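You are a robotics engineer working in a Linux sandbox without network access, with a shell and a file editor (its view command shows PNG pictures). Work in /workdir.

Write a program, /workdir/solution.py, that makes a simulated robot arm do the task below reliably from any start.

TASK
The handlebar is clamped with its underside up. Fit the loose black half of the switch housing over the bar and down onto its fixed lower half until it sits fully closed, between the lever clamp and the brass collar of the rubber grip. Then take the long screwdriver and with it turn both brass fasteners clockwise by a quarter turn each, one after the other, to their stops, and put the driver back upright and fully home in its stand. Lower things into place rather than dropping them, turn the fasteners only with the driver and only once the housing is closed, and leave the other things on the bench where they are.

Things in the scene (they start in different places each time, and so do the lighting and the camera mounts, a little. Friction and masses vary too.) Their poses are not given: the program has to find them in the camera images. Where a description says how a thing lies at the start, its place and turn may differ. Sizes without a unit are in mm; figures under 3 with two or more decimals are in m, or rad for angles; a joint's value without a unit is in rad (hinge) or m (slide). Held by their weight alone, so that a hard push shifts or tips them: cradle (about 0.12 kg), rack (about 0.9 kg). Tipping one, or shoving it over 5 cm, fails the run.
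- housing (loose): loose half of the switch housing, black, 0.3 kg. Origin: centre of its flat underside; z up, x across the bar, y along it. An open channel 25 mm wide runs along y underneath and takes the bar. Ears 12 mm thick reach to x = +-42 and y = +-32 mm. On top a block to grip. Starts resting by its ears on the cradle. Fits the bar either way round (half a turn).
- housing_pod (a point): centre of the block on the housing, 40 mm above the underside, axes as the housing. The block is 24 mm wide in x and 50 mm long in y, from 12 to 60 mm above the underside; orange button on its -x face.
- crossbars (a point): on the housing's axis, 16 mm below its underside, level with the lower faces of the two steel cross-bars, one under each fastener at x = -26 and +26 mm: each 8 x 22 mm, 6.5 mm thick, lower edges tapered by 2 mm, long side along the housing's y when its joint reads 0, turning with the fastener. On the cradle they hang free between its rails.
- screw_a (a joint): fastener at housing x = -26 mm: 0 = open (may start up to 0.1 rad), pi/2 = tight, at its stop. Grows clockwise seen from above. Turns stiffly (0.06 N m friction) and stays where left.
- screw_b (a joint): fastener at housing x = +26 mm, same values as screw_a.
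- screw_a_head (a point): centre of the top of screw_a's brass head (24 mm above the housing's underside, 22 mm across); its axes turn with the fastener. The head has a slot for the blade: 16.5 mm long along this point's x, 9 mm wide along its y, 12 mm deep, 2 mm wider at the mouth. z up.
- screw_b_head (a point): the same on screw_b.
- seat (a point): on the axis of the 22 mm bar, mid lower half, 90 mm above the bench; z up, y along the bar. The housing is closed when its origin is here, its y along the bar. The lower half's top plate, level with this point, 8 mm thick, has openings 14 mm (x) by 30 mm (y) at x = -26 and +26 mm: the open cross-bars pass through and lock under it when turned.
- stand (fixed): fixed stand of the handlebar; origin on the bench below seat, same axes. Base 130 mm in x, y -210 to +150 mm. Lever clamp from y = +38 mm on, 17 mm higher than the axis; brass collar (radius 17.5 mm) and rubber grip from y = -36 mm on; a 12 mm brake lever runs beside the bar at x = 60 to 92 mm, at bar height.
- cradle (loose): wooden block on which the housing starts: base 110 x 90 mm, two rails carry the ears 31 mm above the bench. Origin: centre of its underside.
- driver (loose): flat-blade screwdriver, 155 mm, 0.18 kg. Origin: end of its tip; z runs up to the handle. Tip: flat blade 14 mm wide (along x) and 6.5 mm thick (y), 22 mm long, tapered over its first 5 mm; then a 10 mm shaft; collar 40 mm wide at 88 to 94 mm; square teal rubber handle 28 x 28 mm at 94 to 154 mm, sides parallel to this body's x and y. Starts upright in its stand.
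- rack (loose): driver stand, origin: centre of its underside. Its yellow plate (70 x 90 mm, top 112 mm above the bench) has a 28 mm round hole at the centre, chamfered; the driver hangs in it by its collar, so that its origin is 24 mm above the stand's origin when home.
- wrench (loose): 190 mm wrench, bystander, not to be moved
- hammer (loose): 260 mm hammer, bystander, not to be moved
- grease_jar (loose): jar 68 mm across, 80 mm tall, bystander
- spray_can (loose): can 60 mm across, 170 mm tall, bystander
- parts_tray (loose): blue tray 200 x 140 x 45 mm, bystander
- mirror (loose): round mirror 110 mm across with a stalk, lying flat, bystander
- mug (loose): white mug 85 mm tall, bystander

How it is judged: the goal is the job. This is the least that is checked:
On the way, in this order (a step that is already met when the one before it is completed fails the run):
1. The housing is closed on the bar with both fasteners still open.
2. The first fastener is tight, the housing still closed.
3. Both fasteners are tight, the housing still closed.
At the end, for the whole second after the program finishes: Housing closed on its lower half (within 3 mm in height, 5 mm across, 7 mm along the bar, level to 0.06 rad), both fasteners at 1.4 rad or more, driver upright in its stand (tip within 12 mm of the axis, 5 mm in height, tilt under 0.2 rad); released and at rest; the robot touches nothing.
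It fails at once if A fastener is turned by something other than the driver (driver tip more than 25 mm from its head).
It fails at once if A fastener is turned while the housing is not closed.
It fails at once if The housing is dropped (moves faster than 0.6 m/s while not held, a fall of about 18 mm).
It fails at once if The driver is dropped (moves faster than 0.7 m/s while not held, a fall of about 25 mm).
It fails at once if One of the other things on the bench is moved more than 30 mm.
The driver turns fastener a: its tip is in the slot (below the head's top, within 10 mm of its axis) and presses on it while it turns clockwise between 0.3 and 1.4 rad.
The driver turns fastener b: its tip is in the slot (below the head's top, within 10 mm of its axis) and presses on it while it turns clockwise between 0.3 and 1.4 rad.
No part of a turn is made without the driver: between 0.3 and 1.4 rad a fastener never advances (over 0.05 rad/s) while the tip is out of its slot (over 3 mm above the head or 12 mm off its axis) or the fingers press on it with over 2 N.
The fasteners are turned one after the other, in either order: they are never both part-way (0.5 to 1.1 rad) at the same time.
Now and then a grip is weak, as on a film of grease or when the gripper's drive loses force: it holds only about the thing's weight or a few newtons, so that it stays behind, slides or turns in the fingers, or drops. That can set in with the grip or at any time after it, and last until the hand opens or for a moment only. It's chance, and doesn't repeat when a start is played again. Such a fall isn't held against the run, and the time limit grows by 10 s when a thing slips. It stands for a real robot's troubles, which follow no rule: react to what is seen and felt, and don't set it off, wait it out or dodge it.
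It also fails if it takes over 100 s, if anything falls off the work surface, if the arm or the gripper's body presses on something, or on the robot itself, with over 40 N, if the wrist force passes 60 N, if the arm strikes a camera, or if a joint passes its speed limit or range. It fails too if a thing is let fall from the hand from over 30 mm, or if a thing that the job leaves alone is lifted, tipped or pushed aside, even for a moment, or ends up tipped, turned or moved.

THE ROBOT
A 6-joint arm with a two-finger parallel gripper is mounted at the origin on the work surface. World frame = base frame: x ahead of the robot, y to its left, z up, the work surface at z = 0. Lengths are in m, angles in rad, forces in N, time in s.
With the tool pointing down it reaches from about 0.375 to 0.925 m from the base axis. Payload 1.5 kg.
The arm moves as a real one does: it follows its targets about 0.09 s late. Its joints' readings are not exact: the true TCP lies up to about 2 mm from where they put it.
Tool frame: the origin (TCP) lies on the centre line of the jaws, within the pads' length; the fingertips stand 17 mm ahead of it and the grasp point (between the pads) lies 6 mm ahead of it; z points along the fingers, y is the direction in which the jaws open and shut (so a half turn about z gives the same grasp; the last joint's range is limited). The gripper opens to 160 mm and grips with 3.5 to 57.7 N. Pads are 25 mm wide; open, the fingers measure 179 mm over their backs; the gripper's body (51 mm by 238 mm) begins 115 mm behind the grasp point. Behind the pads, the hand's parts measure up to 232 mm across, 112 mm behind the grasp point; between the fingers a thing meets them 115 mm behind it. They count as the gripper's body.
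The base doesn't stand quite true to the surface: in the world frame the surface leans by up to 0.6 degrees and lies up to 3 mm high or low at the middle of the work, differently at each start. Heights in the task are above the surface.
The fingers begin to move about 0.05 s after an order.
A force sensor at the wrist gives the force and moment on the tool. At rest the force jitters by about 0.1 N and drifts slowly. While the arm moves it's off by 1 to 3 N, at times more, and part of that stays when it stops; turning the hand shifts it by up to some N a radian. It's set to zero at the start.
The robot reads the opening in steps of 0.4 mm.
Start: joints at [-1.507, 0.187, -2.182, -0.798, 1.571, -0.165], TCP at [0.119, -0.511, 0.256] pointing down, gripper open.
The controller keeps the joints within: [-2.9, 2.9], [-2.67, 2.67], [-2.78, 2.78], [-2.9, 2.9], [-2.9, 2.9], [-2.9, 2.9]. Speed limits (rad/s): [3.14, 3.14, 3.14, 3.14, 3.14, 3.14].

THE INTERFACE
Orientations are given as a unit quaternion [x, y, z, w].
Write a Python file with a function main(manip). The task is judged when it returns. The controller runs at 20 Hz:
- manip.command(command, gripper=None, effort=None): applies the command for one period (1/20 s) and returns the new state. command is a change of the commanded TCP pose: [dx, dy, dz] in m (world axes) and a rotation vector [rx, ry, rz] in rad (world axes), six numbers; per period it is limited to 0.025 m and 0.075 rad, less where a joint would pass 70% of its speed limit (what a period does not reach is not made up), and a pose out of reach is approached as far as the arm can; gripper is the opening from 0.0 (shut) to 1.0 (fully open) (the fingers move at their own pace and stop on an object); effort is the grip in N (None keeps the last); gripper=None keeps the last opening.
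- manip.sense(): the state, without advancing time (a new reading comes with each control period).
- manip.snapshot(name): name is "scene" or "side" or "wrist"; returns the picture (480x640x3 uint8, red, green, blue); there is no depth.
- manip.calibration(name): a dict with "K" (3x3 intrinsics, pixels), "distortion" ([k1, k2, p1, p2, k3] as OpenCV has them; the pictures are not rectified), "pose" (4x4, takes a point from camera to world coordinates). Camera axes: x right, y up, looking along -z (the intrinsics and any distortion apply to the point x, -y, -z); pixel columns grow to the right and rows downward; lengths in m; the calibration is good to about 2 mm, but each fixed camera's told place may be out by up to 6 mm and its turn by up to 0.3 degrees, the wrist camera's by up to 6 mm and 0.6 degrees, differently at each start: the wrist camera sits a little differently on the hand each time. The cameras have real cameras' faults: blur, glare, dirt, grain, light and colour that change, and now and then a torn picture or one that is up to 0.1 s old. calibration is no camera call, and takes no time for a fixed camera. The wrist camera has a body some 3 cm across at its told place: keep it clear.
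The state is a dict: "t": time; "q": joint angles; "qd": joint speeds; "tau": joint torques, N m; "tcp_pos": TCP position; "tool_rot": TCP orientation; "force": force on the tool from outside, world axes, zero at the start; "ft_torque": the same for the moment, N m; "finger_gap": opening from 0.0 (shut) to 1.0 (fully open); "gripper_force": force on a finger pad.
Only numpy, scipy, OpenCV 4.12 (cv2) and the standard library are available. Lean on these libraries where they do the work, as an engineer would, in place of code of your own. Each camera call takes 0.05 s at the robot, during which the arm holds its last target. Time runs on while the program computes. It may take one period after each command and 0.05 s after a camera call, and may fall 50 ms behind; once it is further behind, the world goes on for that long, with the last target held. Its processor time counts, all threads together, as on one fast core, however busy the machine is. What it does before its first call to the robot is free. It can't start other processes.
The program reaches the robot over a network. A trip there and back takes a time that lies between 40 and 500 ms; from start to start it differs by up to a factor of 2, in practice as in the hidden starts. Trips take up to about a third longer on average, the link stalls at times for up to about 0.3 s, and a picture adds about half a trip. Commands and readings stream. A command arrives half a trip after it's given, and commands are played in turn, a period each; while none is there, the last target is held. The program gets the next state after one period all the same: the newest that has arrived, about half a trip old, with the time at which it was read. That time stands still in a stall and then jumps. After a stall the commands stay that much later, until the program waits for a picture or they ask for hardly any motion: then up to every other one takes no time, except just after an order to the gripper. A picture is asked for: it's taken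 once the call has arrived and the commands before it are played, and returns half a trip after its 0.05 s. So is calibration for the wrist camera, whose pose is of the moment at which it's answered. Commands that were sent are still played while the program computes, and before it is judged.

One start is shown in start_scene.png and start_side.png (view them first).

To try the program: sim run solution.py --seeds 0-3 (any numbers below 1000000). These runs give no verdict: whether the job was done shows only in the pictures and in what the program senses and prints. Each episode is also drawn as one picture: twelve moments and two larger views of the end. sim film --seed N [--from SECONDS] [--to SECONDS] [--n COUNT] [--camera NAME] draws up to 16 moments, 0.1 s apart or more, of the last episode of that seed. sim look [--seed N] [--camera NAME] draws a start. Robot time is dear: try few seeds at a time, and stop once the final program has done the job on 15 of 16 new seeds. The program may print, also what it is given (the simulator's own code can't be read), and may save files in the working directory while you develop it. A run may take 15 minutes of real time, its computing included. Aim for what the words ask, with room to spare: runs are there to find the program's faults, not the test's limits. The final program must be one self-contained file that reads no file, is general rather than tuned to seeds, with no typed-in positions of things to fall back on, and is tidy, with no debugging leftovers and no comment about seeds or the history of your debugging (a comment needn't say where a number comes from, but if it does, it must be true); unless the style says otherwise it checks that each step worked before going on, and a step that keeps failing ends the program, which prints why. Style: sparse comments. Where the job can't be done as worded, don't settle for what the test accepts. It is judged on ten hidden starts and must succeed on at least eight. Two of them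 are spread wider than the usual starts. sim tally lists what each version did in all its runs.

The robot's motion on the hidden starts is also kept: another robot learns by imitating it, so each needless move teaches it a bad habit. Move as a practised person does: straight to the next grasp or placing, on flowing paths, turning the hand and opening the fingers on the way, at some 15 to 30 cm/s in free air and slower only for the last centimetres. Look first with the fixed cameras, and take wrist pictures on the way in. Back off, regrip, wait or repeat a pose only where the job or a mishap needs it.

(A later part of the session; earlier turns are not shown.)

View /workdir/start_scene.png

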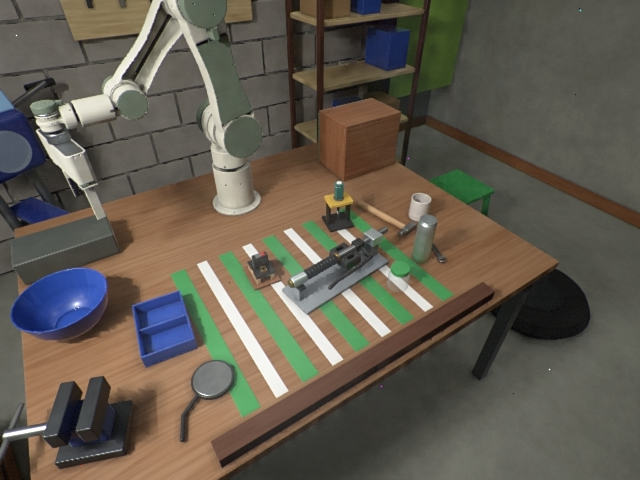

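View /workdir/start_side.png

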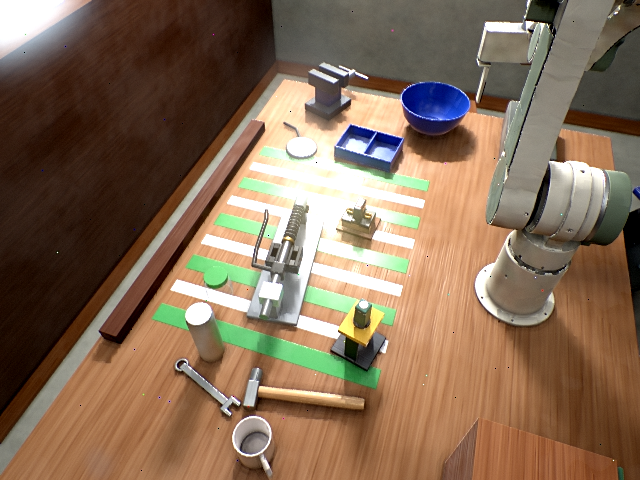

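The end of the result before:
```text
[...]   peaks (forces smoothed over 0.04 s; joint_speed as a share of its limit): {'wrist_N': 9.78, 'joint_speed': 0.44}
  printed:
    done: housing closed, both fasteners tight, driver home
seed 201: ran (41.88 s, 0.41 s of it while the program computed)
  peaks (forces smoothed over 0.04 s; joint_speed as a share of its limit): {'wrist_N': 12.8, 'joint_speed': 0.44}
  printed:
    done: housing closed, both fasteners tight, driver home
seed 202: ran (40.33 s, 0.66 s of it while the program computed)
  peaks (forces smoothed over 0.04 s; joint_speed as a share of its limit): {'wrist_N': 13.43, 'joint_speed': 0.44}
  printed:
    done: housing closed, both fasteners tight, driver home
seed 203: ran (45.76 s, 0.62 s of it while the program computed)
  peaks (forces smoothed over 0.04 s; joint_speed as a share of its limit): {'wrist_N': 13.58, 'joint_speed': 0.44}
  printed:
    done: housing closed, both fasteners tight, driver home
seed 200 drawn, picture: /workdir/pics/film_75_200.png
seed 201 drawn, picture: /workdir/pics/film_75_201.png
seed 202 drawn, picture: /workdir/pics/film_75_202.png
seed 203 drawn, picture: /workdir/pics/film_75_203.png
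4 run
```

```bash
cd /workdir && sim run solution.py --seeds 204-207 | tee -a dev/final.log
```

```text
seed 204: ran (38.73 s, 0.48 s of it while the program computed)
  peaks (forces smoothed over 0.04 s; joint_speed as a share of its limit): {'wrist_N': 9.54, 'joint_speed': 0.44}
  printed:
    done: housing closed, both fasteners tight, driver home
seed 205: ran (43.19 s, 0.62 s of it while the program computed)
  peaks (forces smoothed over 0.04 s; joint_speed as a share of its limit): {'wrist_N': 19.03, 'joint_speed': 0.44}
  printed:
    done: housing closed, both fasteners tight, driver home
seed 206: ran (40.46 s, 0.6 s of it while the program computed)
  peaks (forces smoothed over 0.04 s; joint_speed as a share of its limit): {'wrist_N': 13.73, 'joint_speed': 0.44}
  printed:
    done: housing closed, both fasteners tight, driver home
seed 207: ran (39.6 s, 0.6 s of it while the program computed)
  peaks (forces smoothed over 0.04 s; joint_speed as a share of its limit): {'wrist_N': 9.38, 'joint_speed': 0.44}
  printed:
    done: housing closed, both fasteners tight, driver home
seed 204 drawn, picture: /workdir/pics/film_79_204.png
seed 205 drawn, picture: /workdir/pics/film_79_205.png
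seed 206 drawn, picture: /workdir/pics/film_79_206.png
seed 207 drawn, picture: /workdir/pics/film_79_207.png
4 run
```

```bash
cd /workdir && sim run solution.py --seeds 208-211 | tee -a dev/final.log
```

```text
seed 208: ran (42.07 s, 0.44 s of it while the program computed)
  peaks (forces smoothed over 0.04 s; joint_speed as a share of its limit): {'wrist_N': 20.98, 'joint_speed': 0.44}
  printed:
    done: housing closed, both fasteners tight, driver home
seed 209: ran (42.2 s, 0.5 s of it while the program computed)
  peaks (forces smoothed over 0.04 s; joint_speed as a share of its limit): {'wrist_N': 10.09, 'joint_speed': 0.44}
  printed:
    done: housing closed, both fasteners tight, driver home
seed 210: ran (40.41 s, 0.48 s of it while the program computed)
  peaks (forces smoothed over 0.04 s; joint_speed as a share of its limit): {'wrist_N': 14.67, 'joint_speed': 0.44}
  printed:
    done: housing closed, both fasteners tight, driver home
seed 211: ran (41.89 s, 0.57 s of it while the program computed)
  peaks (forces smoothed over 0.04 s; joint_speed as a share of its limit): {'wrist_N': 15.22, 'joint_speed': 0.49}
  printed:
    done: housing closed, both fasteners tight, driver home
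seed 208 drawn, picture: /workdir/pics/film_83_208.png
seed 209 drawn, picture: /workdir/pics/film_83_209.png
seed 210 drawn, picture: /workdir/pics/film_83_210.png
seed 211 drawn, picture: /workdir/pics/film_83_211.png
4 run
```

```bash
cd /workdir && sim run solution.py --seeds 212-215 | tee -a dev/final.log
```

```text
seed 212: ran (40.73 s, 0.62 s of it while the program computed)
  peaks (forces smoothed over 0.04 s; joint_speed as a share of its limit): {'wrist_N': 11.24, 'joint_speed': 0.44}
  printed:
    done: housing closed, both fasteners tight, driver home
seed 213: ran (38.46 s, 0.56 s of it while the program computed)
  peaks (forces smoothed over 0.04 s; joint_speed as a share of its limit): {'wrist_N': 12.46, 'joint_speed': 0.44}
  printed:
    done: housing closed, both fasteners tight, driver home
seed 214: ran (40.13 s, 0.65 s of it while the program computed)
  peaks (forces smoothed over 0.04 s; joint_speed as a share of its limit): {'wrist_N': 13.02, 'joint_speed': 0.44}
  printed:
    done: housing closed, both fasteners tight, driver home
seed 215: ran (40.15 s, 0.61 s of it while the program computed)
  peaks (forces smoothed over 0.04 s; joint_speed as a share of its limit): {'wrist_N': 12.8, 'joint_speed': 0.44}
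  printed:
    done: housing closed, both fasteners tight, driver home
seed 212 drawn, picture: /workdir/pics/film_87_212.png
seed 213 drawn, picture: /workdir/pics/film_87_213.png
seed 214 drawn, picture: /workdir/pics/film_87_214.png
seed 215 drawn, picture: /workdir/pics/film_87_215.png
4 run
```

```bash
cd /workdir && python3 - <<'E'
import re,subprocess,cv2,numpy as np,glob
log=open('dev/final.log').read()
T={int(s):float(t) for s,t in re.findall(r'seed (\d+): ran \(([\d.]+) s',log)}
A=[];B=[]
for s,t in T.items():
    o=subprocess.run(f'sim film --seed {s} --from {t-7.1:.1f} --to {t-6.2:.1f} --n 2 --camera wrist',shell=True,capture_output=True,text=True).stdout
    im=cv2.imread(re.search(r'/\S+png',o)[0]); A.append(im)
    f=cv2.imread(re.search(rf'seed {s} drawn, picture: (\S+)',log)[1])[675:]
    f=cv2.resize(f,(600,225),interpolation=cv2.INTER_AREA); cv2.putText(f,str(s),(5,215),0,0.7,(0,0,255),2); B.append(f)
print(A[0].shape)
import pickle; pickle.dump(A,open('dev/A.pkl','wb'))
cv2.imwrite('pics/z2.png',np.vstack([np.hstack(B[i:i+3]+[B[0]*0]*(3-len(B[i:i+3]))) for i in range(0,16,3)]))
A=[cv2.resize(a[:,:a.shape[1]//2] if a.shape[1]/a.shape[0]>4 else a,(600,225)) for a in A]
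for a,s in zip(A,T): cv2.putText(a,str(s),(5,215),0,0.7,(0,0,255),2)
cv2.imwrite('pics/z1.png',np.vstack([np.hstack(A[i:i+3]+[A[0]*0]*(3-len(A[i:i+3]))) for i in range(0,16,3)]))
E
sim tally
```

View /workdir/pics/z1.png

View /workdir/pics/z2.png

```text
(450, 1200, 3)
version 1, dev/probe.py: 1 runs, on seeds 0; peak wrist force 0 N, highest fall 0 mm, largest shift of a thing to be left alone 0 mm
version 2, dev/grab.py: 24 runs, on seeds 0-23; peak wrist force 0 N, highest fall 0 mm, largest shift of a thing to be left alone 0 mm
version 3, dev/explore.py: 1 runs, on seeds 9; peak wrist force 4 N, highest fall 0 mm, largest shift of a thing to be left alone 0 mm
version 4, dev/exp2.py: 1 runs, on seeds 2; peak wrist force 7 N, highest fall 0 mm, largest shift of a thing to be left alone 0 mm
version 5, dev/run.py: 17 runs, on seeds 0-8,10-17; peak wrist force 62 N, highest fall 0 mm, largest shift of a thing to be left alone 0 mm
version 6, dev/inj.py: 11 runs, on seeds 11,18-23; peak wrist force 52 N, highest fall 156 mm, largest shift of a thing to be left alone 4 mm
version 7, dev/inj.py: 3 runs, on seeds 19,22-23; peak wrist force 42 N, highest fall 156 mm, largest shift of a thing to be left alone 0 mm
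version 8, solution.py: 4 runs, on seeds 100-103; peak wrist force 13 N, highest fall 0 mm, largest shift of a thing to be left alone 0 mm
version 9, dev/inj.py: 1 runs, on seeds 18; peak wrist force 8 N, highest fall 0 mm, largest shift of a thing to be left alone 0 mm
version 10, solution.py: 4 runs, on seeds 104-107; peak wrist force 33 N, highest fall 0 mm, largest shift of a thing to be left alone 0 mm
version 11, dev/run.py: 4 runs, on seeds 105-106; peak wrist force 27 N, highest fall 0 mm, largest shift of a thing to be left alone 0 mm
version 12, solution.py as it stands: 16 runs, on seeds 200-215; peak wrist force 21 N, highest fall 0 mm, largest shift of a thing to be left alone 0 mm
```

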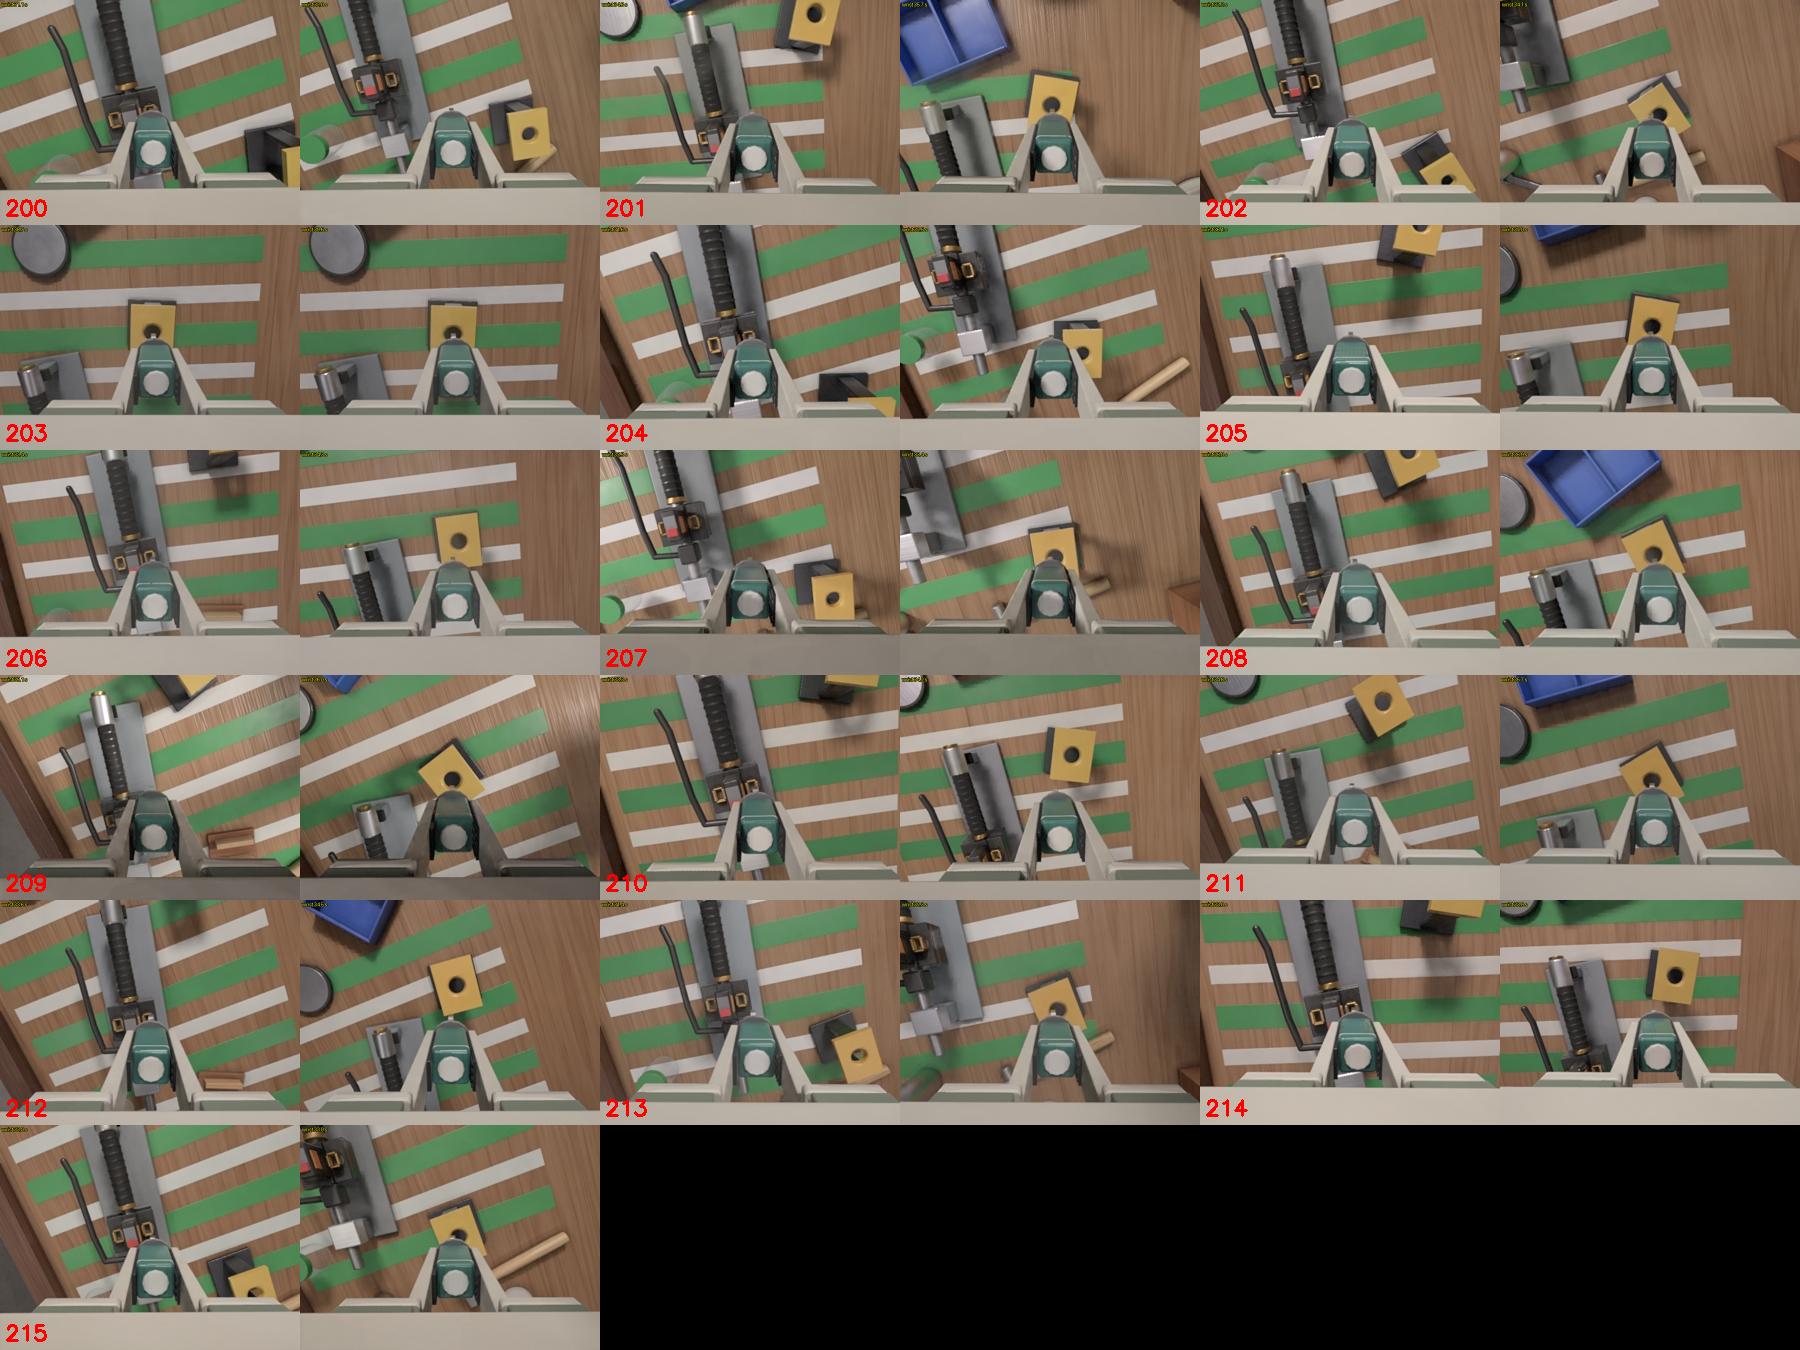

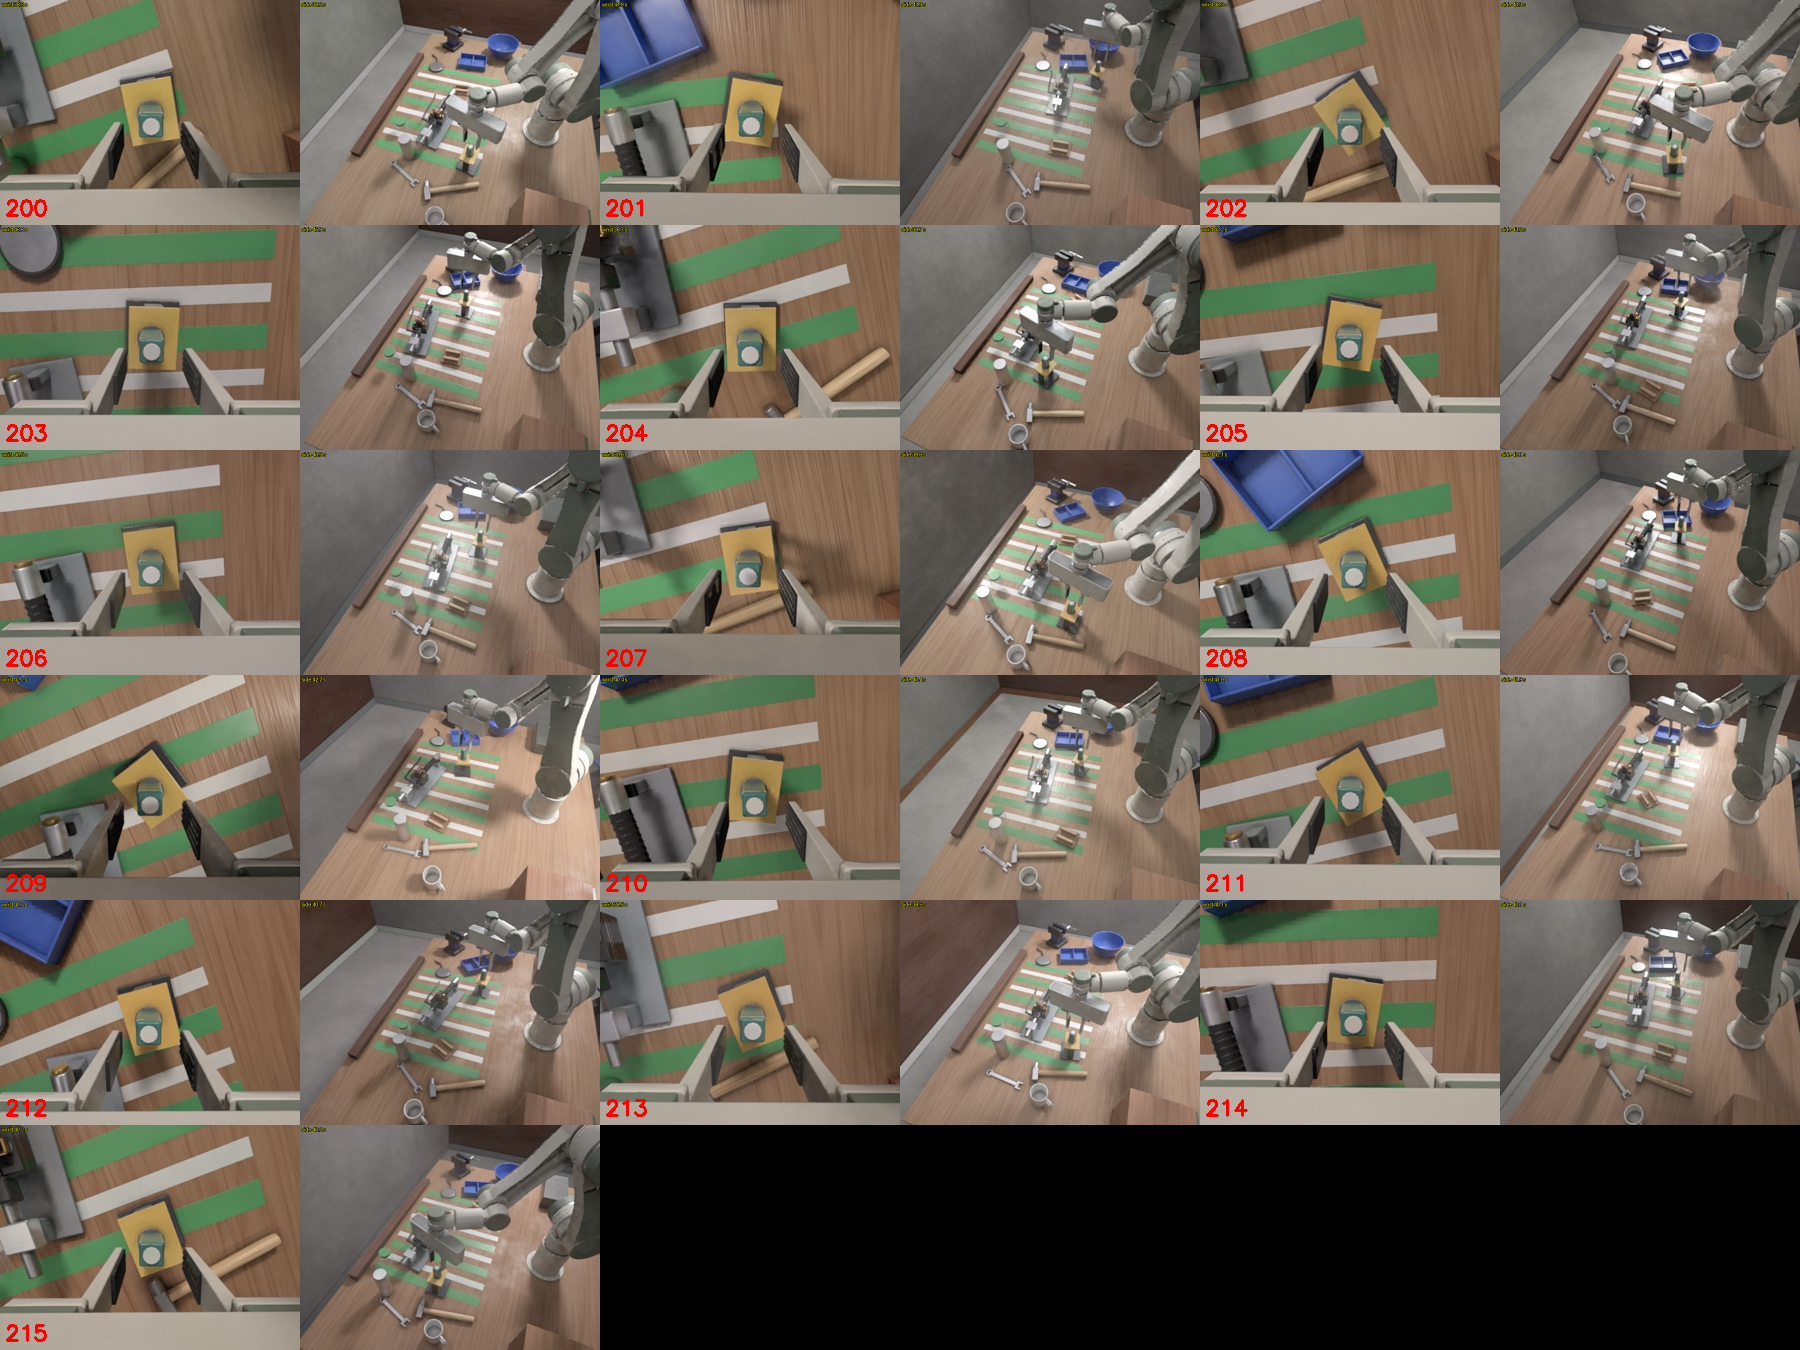

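```bash
cd /workdir && python3 - <<'E'
import re,subprocess,cv2,numpy as np
log=open('dev/final.log').read()
T={int(s):float(t) for s,t in re.findall(r'seed (\d+): ran \(([\d.]+) s',log)}
late={200:7.0,201:7.7,202:7.3,203:9.0,204:6.9,205:7.8,206:7.3,207:7.3,208:7.7,209:7.9,210:7.1,211:8.0,212:7.3,213:7.1,214:7.0,215:7.1}
A=[]
for s,t in T.items():
    a=t-late[s]
    o=subprocess.run(f'sim film --seed {s} --from {a-0.15:.2f} --to {a+0.15:.2f} --n 2 --camera wrist',shell=True,capture_output=True,text=True).stdout
    im=cv2.imread(re.search(r'/\S+png',o)[0])
    c=np.hstack([im[130:290,x+170:x+350] for x in (0,600)]); c=cv2.resize(c,None,fx=1.3,fy=1.3,interpolation=cv2.INTER_CUBIC)
    c=(255*(c/255.)**0.75).astype(np.uint8); cv2.putText(c,str(s),(5,20),0,0.7,(0,0,255),2); A.append(c)
cv2.imwrite('pics/z1.png',np.vstack([np.hstack(A[i:i+4]) for i in range(0,16,4)]))
E
sed -n 1,25p solution.py; wc -l solution.py; grep -n "open(\|seed\|print(" solution.py
```

View /workdir/pics/z1.png

```text
"""Close the switch housing on the handlebar, lock both fasteners with the driver and put the driver back."""
import cv2
import numpy as np
from scipy.spatial.transform import Rotation

MM = 1e-3
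DT = 0.05
UP = np.array([0.0, 0.0, 1.0])
DOWN = np.diag([1.0, -1.0, -1.0])
STROKE, FULL_EFFORT = 0.160, 57.7
STOP_TORQUE = 0.15  # well over a fastener's friction
INNER_REACH = 0.385
BUMP_FORCE, BUMP_MOMENT = 16.0, 1.9
BLOOM = 0.4  # pixels by which bright areas may spread over an edge


class Mishap(Exception):
    """A step did not work; it may be tried again."""


class Slip(Mishap):
    """The fingers did not keep hold."""


class GiveUp(Exception):
1020 solution.py
529:        print("renewing a weak grip")
682:                print(f"trouble while trying to {what}: {mishap}")
1018:        print("done: housing closed, both fasteners tight, driver home")
1020:        print(f"giving up: {reason}")
```

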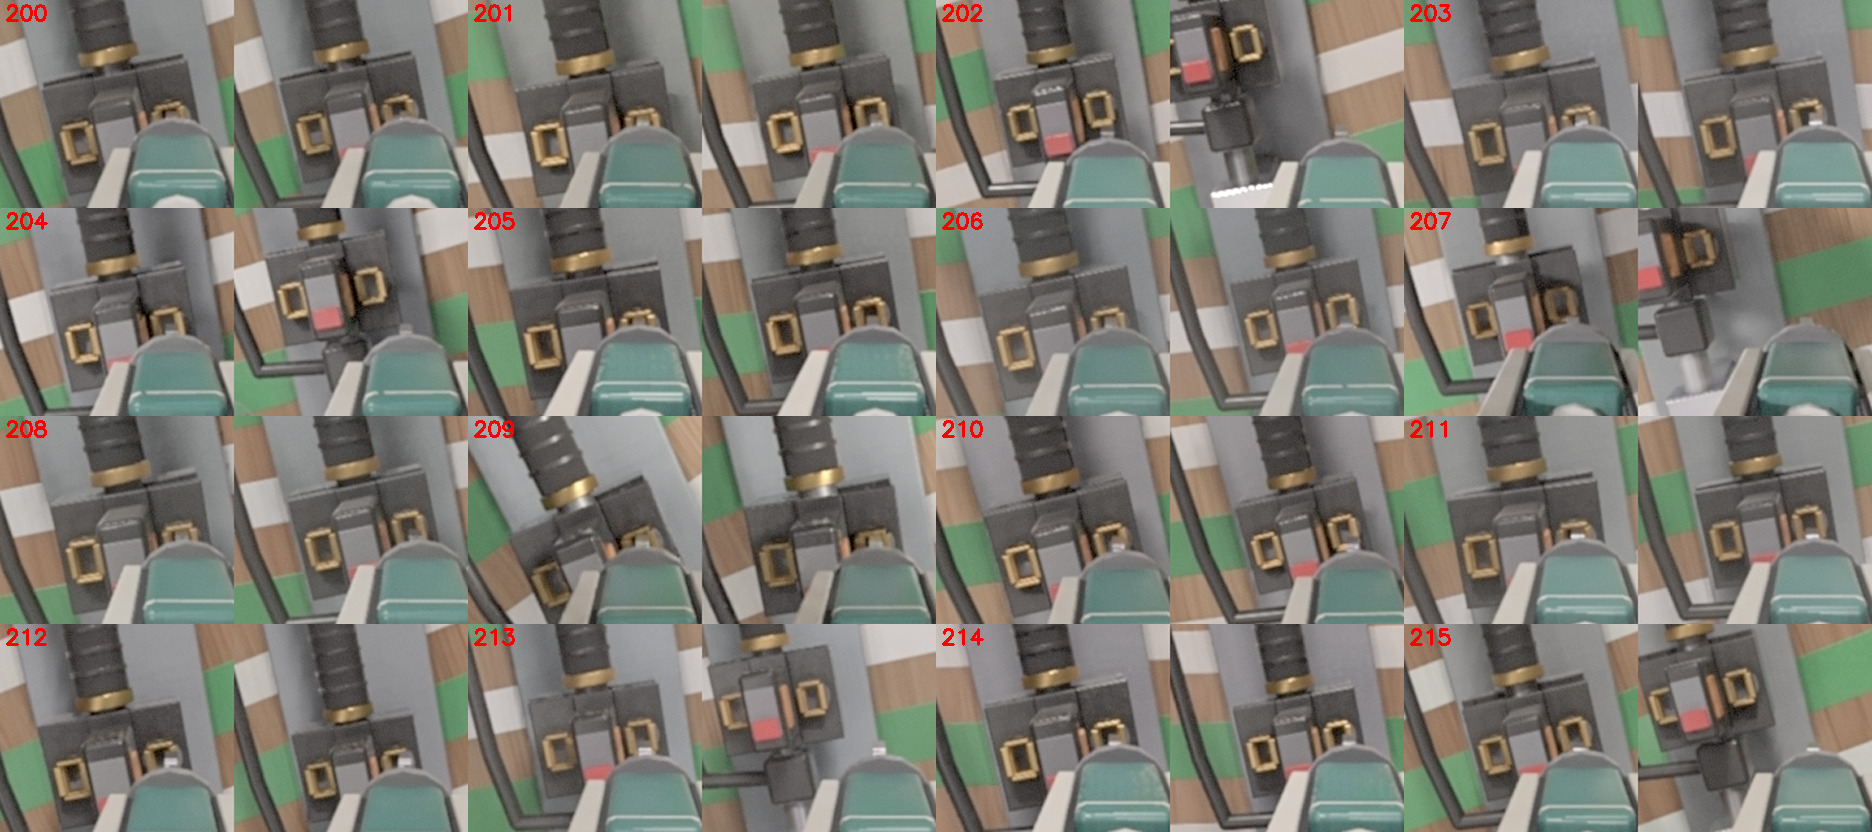

